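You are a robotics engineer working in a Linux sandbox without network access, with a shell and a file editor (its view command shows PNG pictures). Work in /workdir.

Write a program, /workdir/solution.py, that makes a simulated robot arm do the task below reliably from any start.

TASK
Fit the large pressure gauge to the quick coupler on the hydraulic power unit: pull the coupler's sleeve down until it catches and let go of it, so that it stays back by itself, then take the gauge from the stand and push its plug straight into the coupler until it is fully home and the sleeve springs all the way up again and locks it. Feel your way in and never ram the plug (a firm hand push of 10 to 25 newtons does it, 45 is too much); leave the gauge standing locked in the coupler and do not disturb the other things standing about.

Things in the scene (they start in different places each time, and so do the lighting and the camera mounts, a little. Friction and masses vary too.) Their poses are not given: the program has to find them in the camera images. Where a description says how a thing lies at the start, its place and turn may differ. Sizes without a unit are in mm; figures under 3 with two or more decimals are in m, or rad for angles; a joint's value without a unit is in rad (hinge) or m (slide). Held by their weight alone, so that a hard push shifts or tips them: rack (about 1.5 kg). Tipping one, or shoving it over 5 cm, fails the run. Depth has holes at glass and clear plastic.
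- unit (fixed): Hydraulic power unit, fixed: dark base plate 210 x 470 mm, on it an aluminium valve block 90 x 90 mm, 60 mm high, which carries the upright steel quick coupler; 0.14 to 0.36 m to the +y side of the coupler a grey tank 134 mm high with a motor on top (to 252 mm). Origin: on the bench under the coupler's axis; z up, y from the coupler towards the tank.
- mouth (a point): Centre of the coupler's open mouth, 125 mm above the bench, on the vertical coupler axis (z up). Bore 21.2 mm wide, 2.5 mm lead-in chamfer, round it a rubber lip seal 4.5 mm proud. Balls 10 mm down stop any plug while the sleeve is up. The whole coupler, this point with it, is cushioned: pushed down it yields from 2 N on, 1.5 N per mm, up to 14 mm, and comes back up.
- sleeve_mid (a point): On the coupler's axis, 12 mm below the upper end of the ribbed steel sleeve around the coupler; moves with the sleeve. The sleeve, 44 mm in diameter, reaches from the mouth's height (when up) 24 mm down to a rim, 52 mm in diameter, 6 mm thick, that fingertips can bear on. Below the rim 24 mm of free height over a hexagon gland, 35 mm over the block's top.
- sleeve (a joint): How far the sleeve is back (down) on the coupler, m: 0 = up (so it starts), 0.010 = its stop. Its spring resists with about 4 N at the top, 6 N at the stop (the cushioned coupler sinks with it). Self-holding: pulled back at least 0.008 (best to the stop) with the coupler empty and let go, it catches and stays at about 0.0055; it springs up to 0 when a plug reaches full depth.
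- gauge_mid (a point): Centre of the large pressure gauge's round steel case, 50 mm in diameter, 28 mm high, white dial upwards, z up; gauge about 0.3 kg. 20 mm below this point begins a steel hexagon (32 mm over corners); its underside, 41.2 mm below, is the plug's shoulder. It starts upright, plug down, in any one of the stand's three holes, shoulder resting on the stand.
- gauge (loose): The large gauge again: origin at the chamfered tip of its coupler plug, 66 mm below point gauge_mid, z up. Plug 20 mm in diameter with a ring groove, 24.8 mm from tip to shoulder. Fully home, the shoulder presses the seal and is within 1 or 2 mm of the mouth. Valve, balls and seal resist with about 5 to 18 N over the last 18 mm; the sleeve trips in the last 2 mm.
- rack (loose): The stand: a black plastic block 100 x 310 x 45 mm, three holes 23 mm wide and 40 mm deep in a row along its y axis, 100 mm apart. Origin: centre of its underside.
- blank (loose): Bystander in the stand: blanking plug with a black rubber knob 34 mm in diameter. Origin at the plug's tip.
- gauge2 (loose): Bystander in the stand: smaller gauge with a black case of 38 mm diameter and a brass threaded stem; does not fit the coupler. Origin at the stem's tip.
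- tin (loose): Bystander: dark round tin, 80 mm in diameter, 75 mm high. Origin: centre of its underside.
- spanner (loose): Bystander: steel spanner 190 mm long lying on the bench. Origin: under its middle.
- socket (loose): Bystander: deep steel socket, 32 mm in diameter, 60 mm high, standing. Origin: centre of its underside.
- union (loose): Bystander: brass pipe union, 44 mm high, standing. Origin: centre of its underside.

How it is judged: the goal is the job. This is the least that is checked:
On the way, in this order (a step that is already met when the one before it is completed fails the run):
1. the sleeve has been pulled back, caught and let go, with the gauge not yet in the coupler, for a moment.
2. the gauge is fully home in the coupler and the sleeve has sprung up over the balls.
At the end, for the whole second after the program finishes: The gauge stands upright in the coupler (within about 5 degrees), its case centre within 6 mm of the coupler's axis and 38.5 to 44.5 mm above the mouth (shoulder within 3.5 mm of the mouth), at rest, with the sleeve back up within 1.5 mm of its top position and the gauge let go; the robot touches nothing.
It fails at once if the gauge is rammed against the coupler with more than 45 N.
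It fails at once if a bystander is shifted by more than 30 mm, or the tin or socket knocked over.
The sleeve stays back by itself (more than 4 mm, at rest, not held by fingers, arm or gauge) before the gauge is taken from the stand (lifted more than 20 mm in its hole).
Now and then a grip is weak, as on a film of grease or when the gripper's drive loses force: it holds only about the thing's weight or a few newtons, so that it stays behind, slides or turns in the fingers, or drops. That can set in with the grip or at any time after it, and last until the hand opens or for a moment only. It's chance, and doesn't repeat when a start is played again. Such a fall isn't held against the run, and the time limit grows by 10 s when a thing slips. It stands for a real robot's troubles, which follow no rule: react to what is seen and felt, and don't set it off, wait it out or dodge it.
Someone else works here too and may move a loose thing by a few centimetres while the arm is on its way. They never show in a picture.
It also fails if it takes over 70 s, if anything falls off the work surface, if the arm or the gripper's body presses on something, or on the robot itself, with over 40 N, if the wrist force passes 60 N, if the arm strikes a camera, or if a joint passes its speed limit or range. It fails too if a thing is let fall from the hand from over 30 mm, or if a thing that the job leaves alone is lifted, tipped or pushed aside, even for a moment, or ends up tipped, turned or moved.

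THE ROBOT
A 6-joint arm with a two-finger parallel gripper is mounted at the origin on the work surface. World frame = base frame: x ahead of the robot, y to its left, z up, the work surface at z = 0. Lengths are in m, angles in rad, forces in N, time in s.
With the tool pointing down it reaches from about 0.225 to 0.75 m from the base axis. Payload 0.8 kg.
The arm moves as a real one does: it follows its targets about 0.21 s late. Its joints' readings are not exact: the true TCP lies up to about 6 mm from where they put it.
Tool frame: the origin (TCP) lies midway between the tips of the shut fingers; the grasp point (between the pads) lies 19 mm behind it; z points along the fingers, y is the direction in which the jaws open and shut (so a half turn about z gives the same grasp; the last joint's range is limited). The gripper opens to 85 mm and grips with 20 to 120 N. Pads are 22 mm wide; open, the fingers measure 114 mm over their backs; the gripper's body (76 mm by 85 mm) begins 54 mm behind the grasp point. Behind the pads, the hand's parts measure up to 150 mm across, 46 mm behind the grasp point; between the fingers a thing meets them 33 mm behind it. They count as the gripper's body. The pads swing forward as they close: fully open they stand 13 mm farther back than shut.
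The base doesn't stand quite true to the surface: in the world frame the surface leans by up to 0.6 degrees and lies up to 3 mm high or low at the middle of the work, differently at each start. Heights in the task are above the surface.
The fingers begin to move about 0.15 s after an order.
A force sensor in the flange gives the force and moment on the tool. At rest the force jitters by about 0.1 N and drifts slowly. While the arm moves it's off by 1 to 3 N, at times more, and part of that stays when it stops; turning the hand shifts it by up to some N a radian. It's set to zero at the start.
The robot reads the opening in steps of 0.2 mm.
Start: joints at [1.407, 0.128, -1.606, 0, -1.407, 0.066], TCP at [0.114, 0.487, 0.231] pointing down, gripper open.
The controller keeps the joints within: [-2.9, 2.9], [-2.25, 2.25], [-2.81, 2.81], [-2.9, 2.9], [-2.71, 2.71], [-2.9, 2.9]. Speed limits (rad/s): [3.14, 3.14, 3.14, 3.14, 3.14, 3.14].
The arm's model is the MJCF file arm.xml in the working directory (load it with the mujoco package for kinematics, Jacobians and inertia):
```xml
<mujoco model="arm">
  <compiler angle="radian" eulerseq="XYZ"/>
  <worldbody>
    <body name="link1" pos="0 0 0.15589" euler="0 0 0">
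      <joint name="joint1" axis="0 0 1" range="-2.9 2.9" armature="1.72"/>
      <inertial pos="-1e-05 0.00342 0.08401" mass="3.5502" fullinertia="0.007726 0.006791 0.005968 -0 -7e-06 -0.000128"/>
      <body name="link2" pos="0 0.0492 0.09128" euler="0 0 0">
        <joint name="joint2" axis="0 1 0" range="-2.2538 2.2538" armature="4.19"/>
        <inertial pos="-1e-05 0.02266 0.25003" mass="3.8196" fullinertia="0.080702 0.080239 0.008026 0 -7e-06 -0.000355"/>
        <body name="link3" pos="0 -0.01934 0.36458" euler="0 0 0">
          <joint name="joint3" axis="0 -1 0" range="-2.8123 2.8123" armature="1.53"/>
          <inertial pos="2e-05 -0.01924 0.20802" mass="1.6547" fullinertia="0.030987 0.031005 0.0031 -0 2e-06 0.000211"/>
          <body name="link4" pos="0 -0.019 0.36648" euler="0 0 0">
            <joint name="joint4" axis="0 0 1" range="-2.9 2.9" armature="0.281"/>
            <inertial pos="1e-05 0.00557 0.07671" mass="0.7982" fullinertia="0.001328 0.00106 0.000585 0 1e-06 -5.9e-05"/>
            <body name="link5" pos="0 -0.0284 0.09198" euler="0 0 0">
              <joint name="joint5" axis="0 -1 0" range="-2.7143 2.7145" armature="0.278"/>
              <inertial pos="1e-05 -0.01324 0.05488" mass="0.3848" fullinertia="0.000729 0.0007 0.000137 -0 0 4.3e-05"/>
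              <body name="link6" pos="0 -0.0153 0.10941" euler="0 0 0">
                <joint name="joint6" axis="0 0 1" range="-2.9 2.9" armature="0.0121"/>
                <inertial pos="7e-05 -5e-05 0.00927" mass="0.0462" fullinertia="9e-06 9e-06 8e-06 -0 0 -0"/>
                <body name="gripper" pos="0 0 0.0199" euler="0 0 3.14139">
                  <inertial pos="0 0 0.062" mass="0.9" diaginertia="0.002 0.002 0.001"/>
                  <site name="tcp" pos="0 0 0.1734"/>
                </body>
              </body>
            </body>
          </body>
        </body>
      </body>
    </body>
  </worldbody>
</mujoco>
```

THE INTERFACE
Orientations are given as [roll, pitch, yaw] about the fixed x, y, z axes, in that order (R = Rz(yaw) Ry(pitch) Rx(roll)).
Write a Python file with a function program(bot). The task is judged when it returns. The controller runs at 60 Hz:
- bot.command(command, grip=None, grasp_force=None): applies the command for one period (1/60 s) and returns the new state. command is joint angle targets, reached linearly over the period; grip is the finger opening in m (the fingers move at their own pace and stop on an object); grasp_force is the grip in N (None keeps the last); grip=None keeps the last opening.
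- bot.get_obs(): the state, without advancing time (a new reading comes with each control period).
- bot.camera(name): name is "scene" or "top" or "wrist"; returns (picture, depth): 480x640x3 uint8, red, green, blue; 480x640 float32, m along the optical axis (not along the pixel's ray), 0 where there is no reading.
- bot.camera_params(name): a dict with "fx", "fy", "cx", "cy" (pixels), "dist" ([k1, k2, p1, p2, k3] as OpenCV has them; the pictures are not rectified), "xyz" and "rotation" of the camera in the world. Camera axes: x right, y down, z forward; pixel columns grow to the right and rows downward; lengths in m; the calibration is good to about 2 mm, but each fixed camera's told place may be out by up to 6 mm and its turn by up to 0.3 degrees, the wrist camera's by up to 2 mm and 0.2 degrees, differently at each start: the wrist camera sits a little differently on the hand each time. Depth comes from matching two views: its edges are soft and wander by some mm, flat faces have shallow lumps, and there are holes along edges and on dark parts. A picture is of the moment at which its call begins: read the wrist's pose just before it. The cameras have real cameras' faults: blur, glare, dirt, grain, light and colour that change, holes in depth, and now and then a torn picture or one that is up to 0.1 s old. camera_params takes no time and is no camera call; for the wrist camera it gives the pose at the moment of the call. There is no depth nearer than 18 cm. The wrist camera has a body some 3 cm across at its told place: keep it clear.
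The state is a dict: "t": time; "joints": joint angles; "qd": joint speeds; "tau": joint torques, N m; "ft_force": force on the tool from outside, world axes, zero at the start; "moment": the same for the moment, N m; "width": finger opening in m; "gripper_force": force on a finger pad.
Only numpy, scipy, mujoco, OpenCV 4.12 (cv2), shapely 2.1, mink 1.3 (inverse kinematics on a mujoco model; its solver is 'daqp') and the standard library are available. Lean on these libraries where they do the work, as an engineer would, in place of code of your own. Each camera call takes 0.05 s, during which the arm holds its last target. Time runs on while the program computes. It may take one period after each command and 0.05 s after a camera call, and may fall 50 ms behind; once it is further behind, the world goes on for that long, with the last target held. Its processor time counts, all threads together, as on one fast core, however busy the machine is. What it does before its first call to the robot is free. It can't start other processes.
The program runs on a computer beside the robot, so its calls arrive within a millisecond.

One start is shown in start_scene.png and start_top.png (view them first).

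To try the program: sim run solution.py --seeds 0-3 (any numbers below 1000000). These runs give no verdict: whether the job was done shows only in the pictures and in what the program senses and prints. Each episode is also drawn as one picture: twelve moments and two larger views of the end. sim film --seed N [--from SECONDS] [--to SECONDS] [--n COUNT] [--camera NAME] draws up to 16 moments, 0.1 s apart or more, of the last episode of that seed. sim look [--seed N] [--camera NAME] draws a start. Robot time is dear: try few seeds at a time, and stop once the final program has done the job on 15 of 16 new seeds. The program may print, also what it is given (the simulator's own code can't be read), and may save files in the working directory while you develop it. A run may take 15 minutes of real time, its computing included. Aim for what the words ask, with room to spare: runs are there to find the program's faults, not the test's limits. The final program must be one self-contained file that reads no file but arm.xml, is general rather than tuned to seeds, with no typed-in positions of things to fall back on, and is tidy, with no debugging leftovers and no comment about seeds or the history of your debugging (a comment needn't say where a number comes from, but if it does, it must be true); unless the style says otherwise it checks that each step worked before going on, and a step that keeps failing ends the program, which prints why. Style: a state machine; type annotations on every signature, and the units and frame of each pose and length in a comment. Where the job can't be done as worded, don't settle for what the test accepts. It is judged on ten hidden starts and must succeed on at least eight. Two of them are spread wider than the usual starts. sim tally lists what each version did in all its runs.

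View /workdir/start_scene.png

View /workdir/start_top.png

```bash
cd /workdir; ls -la; sim --help; sim run --help; sim look --help; sim film --help; nproc; python -V
```

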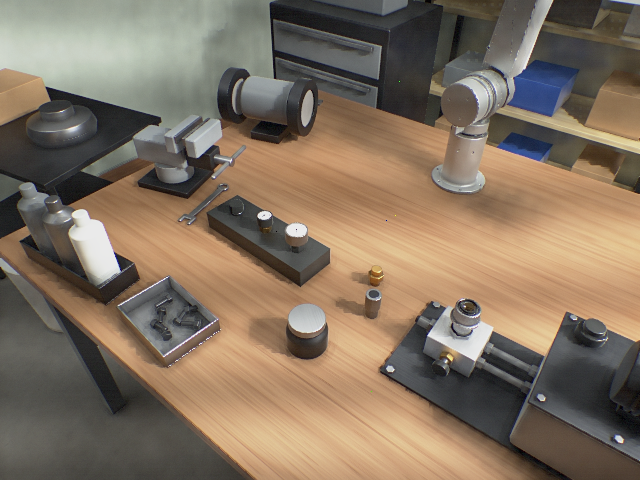

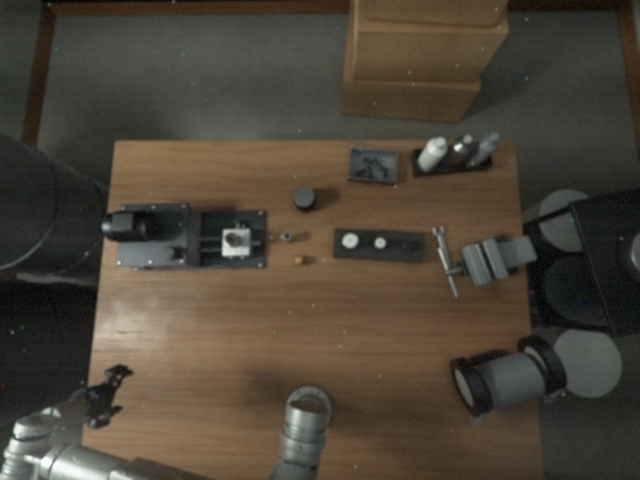

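```text
total 868
drwxr-xr-x  3 agent agent   4096 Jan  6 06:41 .
drwxr-xr-x 23 root  root    4096 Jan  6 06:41 ..
-rw-r--r--  1 agent agent   2066 Jan  1  1970 arm.xml
drwxr-xr-x  2 agent agent   4096 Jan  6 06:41 pics
-rw-r--r--  1 agent agent 468250 Jan  1  1970 start_scene.png
-rw-r--r--  1 agent agent 399713 Jan  1  1970 start_top.png
usage: sim [-h] {run,look,film,tally} ...

positional arguments:
  {run,look,film,tally}

options:
  -h, --help            show this help message and exit
usage: sim run [-h] [--seeds SEEDS] [--film] program

positional arguments:
  program

options:
  -h, --help     show this help message and exit
  --seeds SEEDS
  --film
usage: sim look [-h] [--seed SEED] [--camera CAMERA]

options:
  -h, --help       show this help message and exit
  --seed SEED
  --camera CAMERA
usage: sim film [-h] [--seed SEED] [--from START] [--to STOP] [--n N]
                [--camera CAMERA]

options:
  -h, --help       show this help message and exit
  --seed SEED
  --from START
  --to STOP
  --n N
  --camera CAMERA
4
Python 3.13.15
```

```bash
cd /workdir; mkdir -p data; for s in 1 2 3 4; do sim look --seed $s --camera top; sim look --seed $s --camera scene; done; sim look --seed 1 --camera wrist; ls pics
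cat > probe0.py <<'E'
import numpy as np, pickle, time
def program(bot):
    d={}
    o=bot.get_obs(); print(o)
    for n in ("scene","top","wrist"):
        p=bot.camera_params(n); d[n]=(bot.camera(n),p); print(n,p)
    d['obs']=o
    pickle.dump(d,open(f"/workdir/data/s_{time.time():.0f}_{np.random.randint(1000)}.pkl","wb"))
E
sim run probe0.py --seeds 0-1; ls data
```

```text
picture: /workdir/pics/look_1.png
picture: /workdir/pics/look_2.png
picture: /workdir/pics/look_3.png
picture: /workdir/pics/look_4.png
picture: /workdir/pics/look_5.png
picture: /workdir/pics/look_6.png
picture: /workdir/pics/look_7.png
picture: /workdir/pics/look_8.png
picture: /workdir/pics/look_9.png
look_1.png
look_2.png
look_3.png
look_4.png
look_5.png
look_6.png
look_7.png
look_8.png
look_9.png
seed 0: ran (1.45 s)
  peaks (forces smoothed over 0.04 s; joint_speed as a share of its limit): {'wrist_N': 0.02, 'joint_speed': 0.0}
  printed:
    {'t': 0.0, 'joints': array([ 1.40669864e+00,  1.28620462e-01, -1.60642600e+00,  1.38170936e-04,
           -1.40698286e+00,  6.58957258e-02]), 'qd': array([ 5.40973225e-04, -2.32709202e-04, -1.60373517e-04,  2.85137679e-04,
           -9.98524677e-04,  5.47575027e-05]), 'tau': array([ 1.80158390e-02, -1.56673378e+01,  1.38341452e+01, -5.38857014e-01,
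           -4.51799931e-02,  1.19673447e-02]), 'ft_force': array([0., 0., 0.]), 'moment': array([-7.58844632e-05, -1.06771864e-03,  6.45874109e-04]), 'gripper_force': 0.0, 'width': 0.085344}
    scene {'fx': 460.74666666666667, 'fy': 460.88666666666666, 'cx': 322.03999999999996, 'cy': 240.0533333333333, 'dist': array([0., 0., 0., 0., 0.]), 'xyz': array([1.09387005, 0.35893866, 0.75759232]), 'rotation': array([-2.33992822, -0.01260706,  2.24158886])}
    top {'fx': 349.3333333333333, 'fy': 349.3333333333333, 'cx': 323.3933333333334, 'cy': 243.5, 'dist': array([0., 0., 0., 0., 0.]), 'xyz': array([ 0.34313884, -0.07988605,  1.22112203]), 'rotation': array([-2.94602177,  0.00384962, -1.57808337])}
    wrist {'fx': 488.06666666666666, 'fy': 488.06666666666666, 'cx': 312.68666666666667, 'cy': 232.29333333333332, 'dist': array([0., 0., 0., 0., 0.]), 'xyz': array([0.11468874, 0.55565823, 0.37391564]), 'rotation': array([ 2.87688120e+00,  6.53869942e-05, -2.29269073e-01])}
seed 1: ran (1.45 s)
  peaks (forces smoothed over 0.04 s; joint_speed as a share of its limit): {'wrist_N': 0.04, 'joint_speed': 0.0}
  printed:
    {'t': 0.0, 'joints': array([ 1.40670915e+00,  1.28618147e-01, -1.60730938e+00,  1.41893751e-04,
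           -1.40698592e+00,  6.59010405e-02]), 'qd': array([-0.00018388,  0.00016692, -0.00081475, -0.0001004 ,  0.00039082,
            0.00042269]), 'tau': array([-1.03643096e-01, -1.55640635e+01,  1.26971886e+01, -5.48736300e-01,
           -1.03817424e-03,  2.78263467e-02]), 'ft_force': array([0., 0., 0.]), 'moment': array([0.01237547, 0.00824983, 0.00466321]), 'gripper_force': 0.0, 'width': 0.085344}
    scene {'fx': 460.74666666666667, 'fy': 460.88666666666666, 'cx': 322.03999999999996, 'cy': 240.0533333333333, 'dist': array([0., 0., 0., 0., 0.]), 'xyz': array([1.10241841, 0.34212428, 0.70942287]), 'rotation': array([-2.31789756, -0.01102034,  2.20315762])}
    top {'fx': 349.3333333333333, 'fy': 349.3333333333333, 'cx': 323.3933333333334, 'cy': 243.5, 'dist': array([0., 0., 0., 0., 0.]), 'xyz': array([ 0.33569716, -0.06183665,  1.24128424]), 'rotation': array([-2.94611603,  0.00839983, -1.61233326])}
    wrist {'fx': 488.06666666666666, 'fy': 488.06666666666666, 'cx': 312.68666666666667, 'cy': 232.29333333333332, 'dist': array([0., 0., 0., 0., 0.]), 'xyz': array([0.11464922, 0.55545097, 0.37345414]), 'rotation': array([ 2.87599012e+00,  1.28904276e-05, -2.29261708e-01])}
2 run
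s_1799217723_374.pkl
s_1799217725_857.pkl
```

```bash
cd /workdir; python -c "
import cv2,numpy as np,pickle,glob
im=[cv2.resize(cv2.imread(f'pics/look_{i}.png'),(640,480)) for i in range(1,9)]
cv2.imwrite('a.png',np.vstack([np.hstack(im[:4]),np.hstack(im[4:])]))
r=[]
for f in sorted(glob.glob('data/s_*')):
    d=pickle.load(open(f,'rb'))
    row=[]
    for n in ('scene','top','wrist'):
        (c,z),p=d[n]
        from scipy.spatial.transform import Rotation as R
        v,u=np.mgrid[:480,:640]
        P=np.dstack([(u-p['cx'])/p['fx']*z,(v-p['cy'])/p['fy']*z,z])@R.from_euler('xyz',p['rotation']).as_matrix().T+p['xyz']
        h=cv2.applyColorMap(np.clip((P[...,2]+.02)/.2*255,0,255).astype('u1'),cv2.COLORMAP_TURBO);h[z==0]=0
        row.append(np.vstack([c[...,::-1],h]))
    r.append(np.hstack(row))
cv2.imwrite('b.png',r[0]);cv2.imwrite('c.png',r[1])
"
```

View /workdir/a.png

View /workdir/b.png

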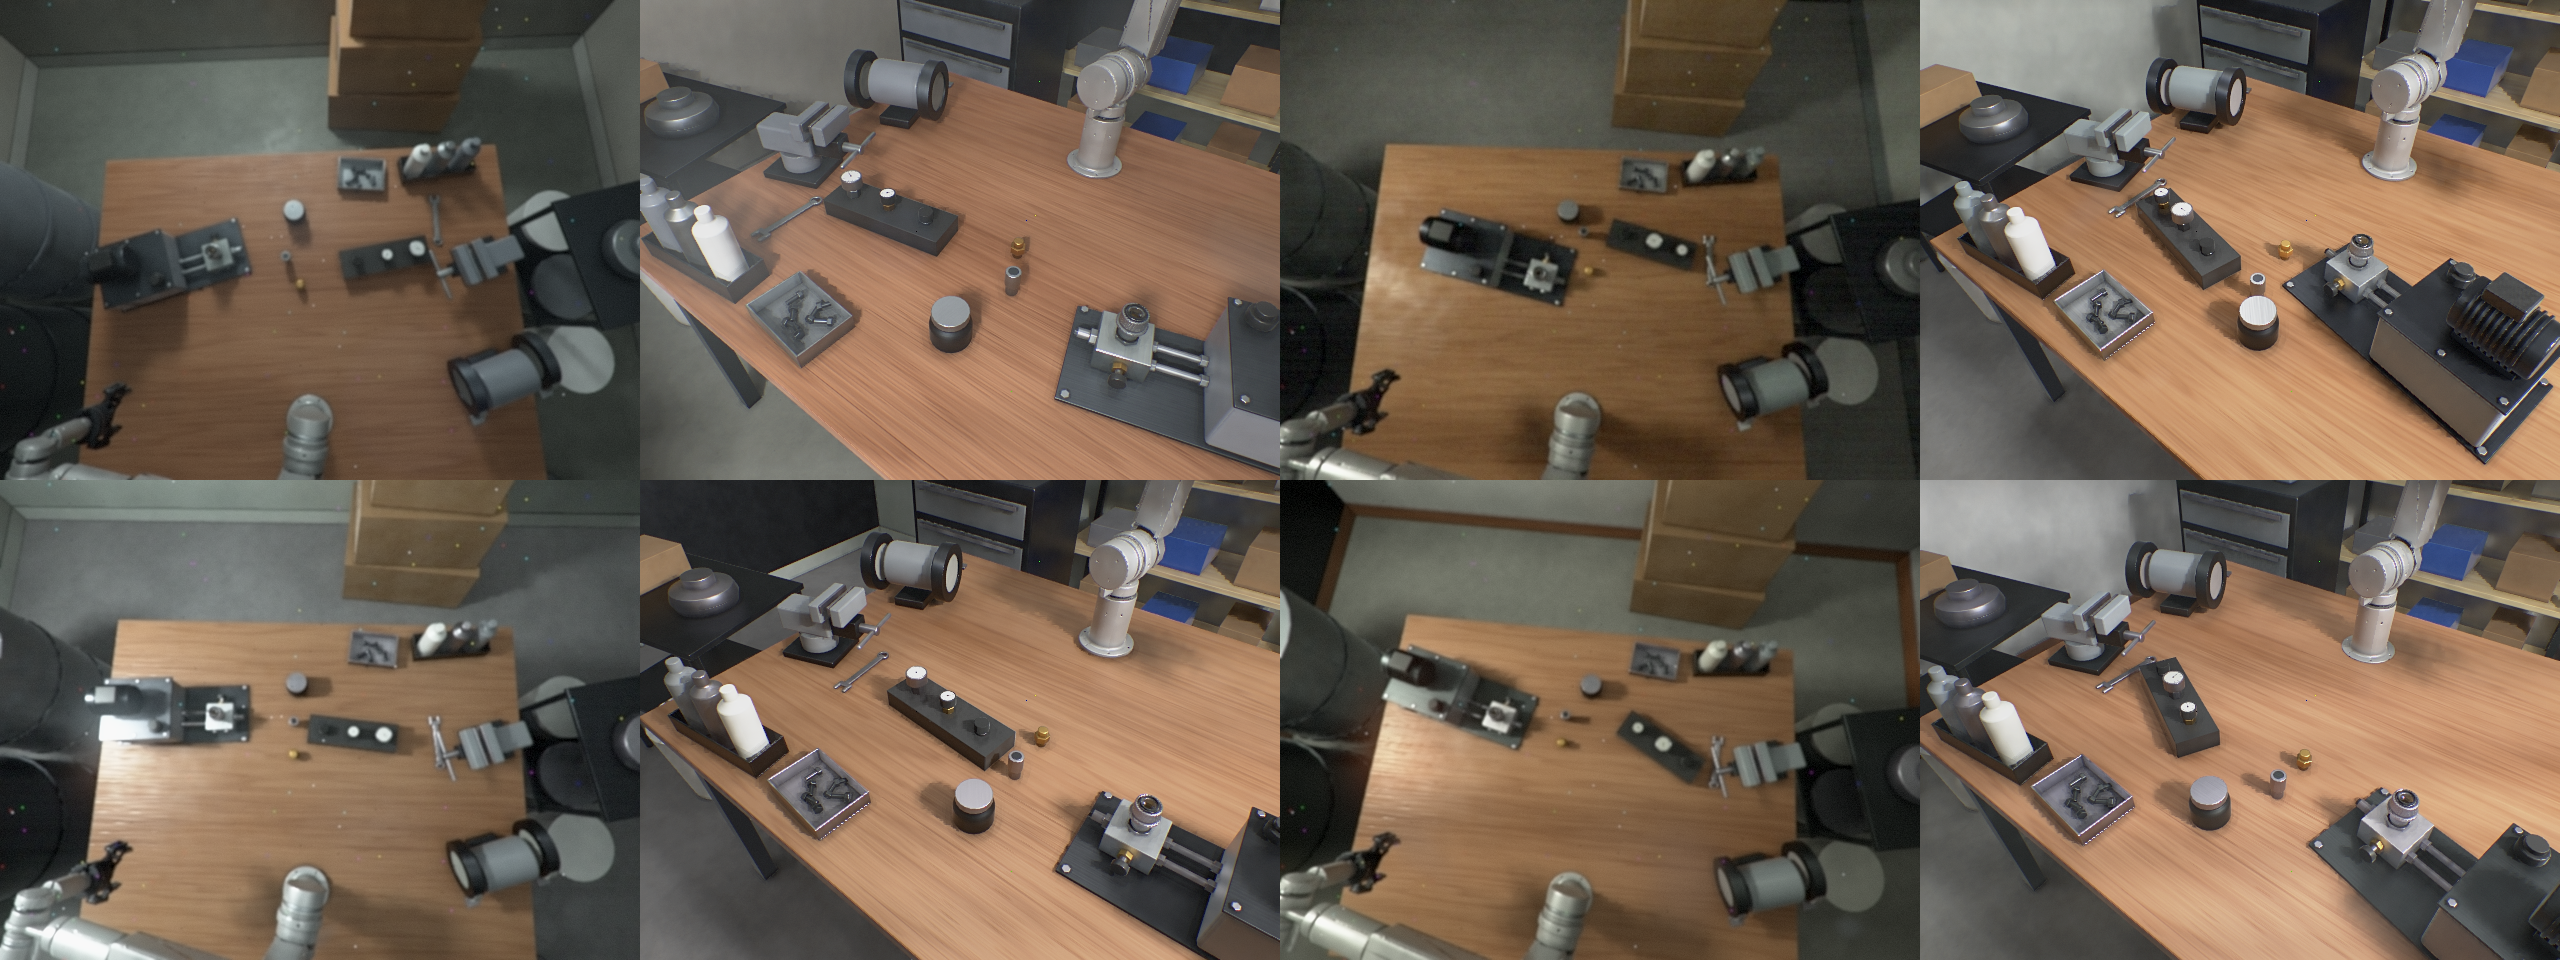

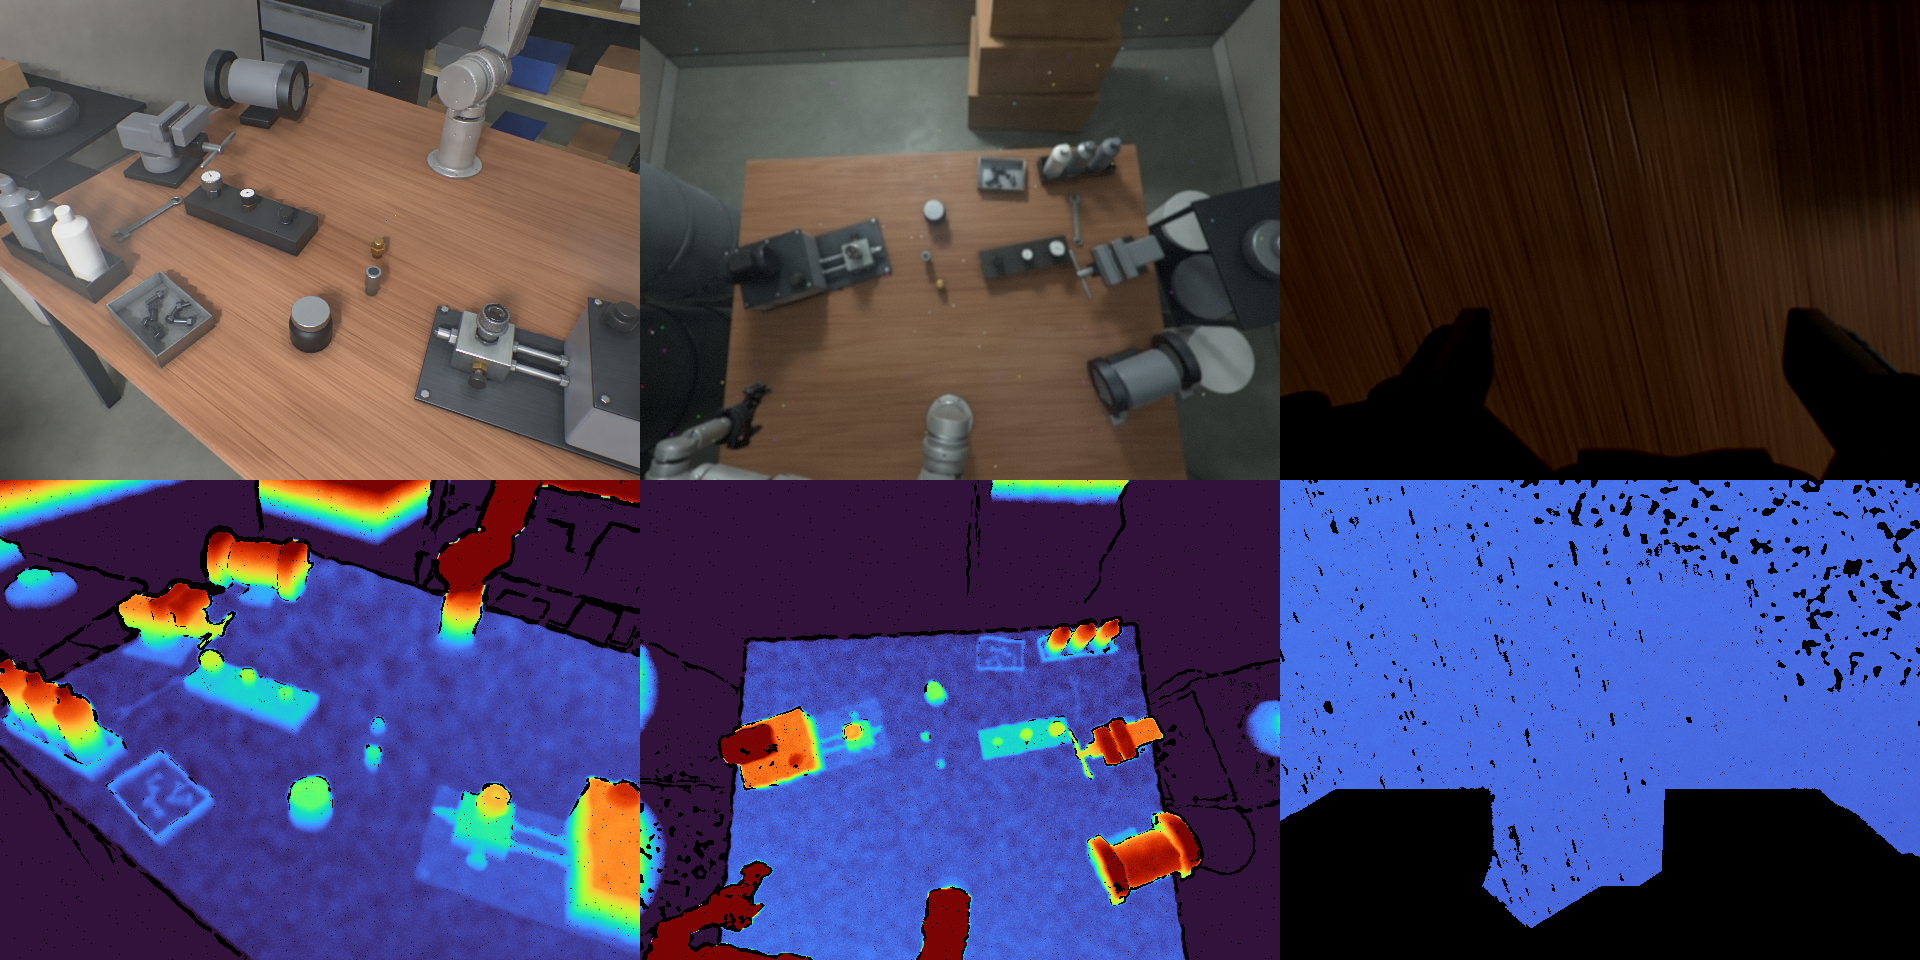

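```bash
cd /workdir; cat > base.py <<'E'
import numpy as np, cv2, mujoco, mink, pickle, time
from scipy.spatial.transform import Rotation
DT=1/60
def cloud(z,p):
    v,u=np.mgrid[:480,:640].astype(np.float32)
    P=np.dstack([(u-p['cx'])/p['fx']*z,(v-p['cy'])/p['fy']*z,z])@Rotation.from_euler('xyz',p['rotation']).as_matrix().T+p['xyz']
    P[z==0]=np.nan
    return P
def level(P):
    P=P[np.isfinite(P[:,2])]
    P=P[(P[:,0]>0.1)&(P[:,0]<0.85)&(abs(P[:,1])<0.7)&(P[:,2]>-.04)]
    S=P[abs(P[:,2])<.025][::10]; A=np.c_[S[:,:2],np.ones(len(S))]; k=np.ones(len(S),bool)
    for t in (.012,.008,.005,.004):
        c=np.linalg.lstsq(A[k],S[k,2],rcond=None)[0]; k=abs(A@c-S[:,2])<t
    P[:,2]-=P[:,:2]@c[:2]+c[2]
    return P
CELL=.005;X0=0.1;Y0=-.7;NX=150;NY=280
def hmap(P):
    i=((P[:,0]-X0)/CELL).astype(int).clip(0,NX-1);j=((P[:,1]-Y0)/CELL).astype(int).clip(0,NY-1)
    H=np.full((NX,NY),-1,np.float32);np.maximum.at(H,(i,j),P[:,2].astype(np.float32));return H
def match(H,layers,half,yaws):
    g=np.arange(-half,half+1)*CELL;X,Y=np.meshgrid(g,g,indexing='ij')
    bands=[np.where(H<-.5,0,np.where((H>lo)&(H<hi),1,-1)).astype(np.float32) for lo,hi,_ in layers]
    best=(-9,)
    for a in yaws:
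        x=np.cos(a)*X+np.sin(a)*Y;y=-np.sin(a)*X+np.cos(a)*Y
        s=sum(cv2.filter2D(b,-1,(m:=f(x,y).astype(np.float32))/m.sum(),borderType=cv2.BORDER_CONSTANT) for b,(_,_,f) in zip(bands,layers))/len(layers)
        i,j=np.unravel_index(s.argmax(),s.shape)
        if s[i,j]>best[0]:best=(s[i,j],X0+(i+.5)*CELL,Y0+(j+.5)*CELL,a)
    return best
UNIT=[(.095,.145,lambda x,y:np.hypot(x,y)<.02),(.045,.085,lambda x,y:(np.maximum(abs(x),abs(y))<.043)&(np.hypot(x,y)>.034)),
 (-.02,.045,lambda x,y:(abs(x)<.1)&(abs(y)<.1)&(np.maximum(abs(x),abs(y))>.06)),(.11,.27,lambda x,y:(abs(x)<.08)&(y>.15)&(y<.22))]
RACK=[(.033,.057,lambda x,y:(abs(x)<.048)&(abs(y)<.153)&(np.hypot(x,(y+.05)%.1-.05)>.03)),(-.02,.025,lambda x,y:(abs(x)<.075)&(abs(y)<.18)&((abs(x)>.055)|(abs(y)>.16)))]
def coarse(d):
    P=np.vstack([level(cloud(d[n][0][1],d[n][1]).reshape(-1,3)) for n in('top','scene')]);H=hmap(P)
    u=match(H,UNIT,48,np.radians(np.arange(-180,180,12)));r=match(H,RACK,40,np.radians(np.arange(-90,90,5)))
    hs=[np.array(r[1:3])+k*.1*np.array([-np.sin(r[3]),np.cos(r[3])]) for k in(-1,0,1)]
    top=[np.percentile(P[np.hypot(*(P[:,:2]-h).T)<.03,2],85) for h in hs]
    return u,r,hs,top,H
class Arm:
    def __init__(s,bot):
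        s.m=mujoco.MjModel.from_xml_path('arm.xml');s.c=mink.Configuration(s.m);s.f=mink.Configuration(s.m)
        s.task=mink.FrameTask('tcp','site',1.,.3);s.bot=bot;s.o=bot.get_obs();s.q=s.o['joints'].copy();s.c.update(s.q)
        s.p,R=s.fk(s.q);s.yaw=np.arctan2(R[1,0],R[0,0]);s.log=[];s.g=.085;s.gf=40;s.tag=''
    def fk(s,q):
        s.f.update(q);T=s.f.get_transform_frame_to_world('tcp','site');return T.translation(),T.rotation().as_matrix()
    def step(s,p=None,yaw=None):
        if p is not None:s.p=np.array(p,float)
        if yaw is not None:s.yaw=yaw
        s.task.set_target(mink.SE3.from_rotation_and_translation(mink.SO3.from_rpy_radians(np.pi,0,s.yaw),s.p))
        for _ in range(2):s.c.integrate_inplace(mink.solve_ik(s.c,[s.task],1.,'daqp',1e-8),1.)
        s.o=s.bot.command(s.c.q.copy(),s.g,s.gf)
        s.log.append((s.tag,s.o['t'],*s.p,*s.fk(s.o['joints'])[0],*s.o['ft_force'],*s.o['moment'],s.o['width'],s.o['gripper_force']))
    def wait(s,t):
        for _ in range(int(t*60)):s.step()
    def move(s,p,yaw=None,v=.3):
        p0=s.p.copy();y0=s.yaw;yaw=y0 if yaw is None else yaw;p=np.array(p)
        n=int(60*max(.4,1.5*np.linalg.norm(p-p0)/v,abs(yaw-y0)/1.2))
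        for i in range(1,n+1):
            t=i/n;k=t**3*(10-15*t+6*t*t);s.step(p0+(p-p0)*k,y0+(yaw-y0)*k)
E
python -c "
from base import *
import glob
for f in sorted(glob.glob('data/s_*')):
    d=pickle.load(open(f,'rb'));t=time.time();print(coarse(d)[:4],time.time()-t)
class B:
    def get_obs(s):return d['obs']
a=Arm(B());p,R=a.fk(a.q);print(p,R,a.yaw);w=d['wrist'][1];print(R.T@(w['xyz']-p),R.T@Rotation.from_euler('xyz',w['rotation']).as_matrix())
"
```

```text
((np.float32(0.96055216), np.float64(0.5475), np.float64(0.3025), np.float64(0.20943951023931956)), (np.float32(0.70687413), np.float64(0.5225), np.float64(-0.27749999999999997), np.float64(0.17453292519943295)), [array([ 0.53986482, -0.37598078]), array([ 0.5225, -0.2775]), array([ 0.50513518, -0.17901922])], [np.float64(0.09858151770637619), np.float64(0.08516946998065207), np.float64(0.07004187139531645)]) 2.6142055988311768
((np.float32(0.94541806), np.float64(0.6575), np.float64(0.15750000000000008), np.float64(-0.4188790204786391)), (np.float32(0.715045), np.float64(0.5725), np.float64(-0.23749999999999993), np.float64(0.0)), [array([ 0.5725, -0.3375]), array([ 0.5725, -0.2375]), array([ 0.5725, -0.1375])], [np.float64(0.0849580767505708), np.float64(0.0680299655161288), np.float64(0.09879835721825006)]) 2.4929776191711426
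[0.11386276 0.48685931 0.23105858] [[ 2.27795710e-01  9.73708926e-01 -2.05825157e-04]
 [ 9.73708846e-01 -2.27795778e-01 -4.08533639e-04]
 [-4.44678953e-04 -1.07351566e-04 -9.99999895e-01]] 1.3409830302729184
[ 0.06711475 -0.01488317 -0.14288533] [[ 5.44252216e-04 -9.65284128e-01 -2.61201561e-01]
 [ 9.99999851e-01  5.14333676e-04  1.82900901e-04]
 [-4.22065774e-05 -2.61201622e-01  9.65284264e-01]]
```

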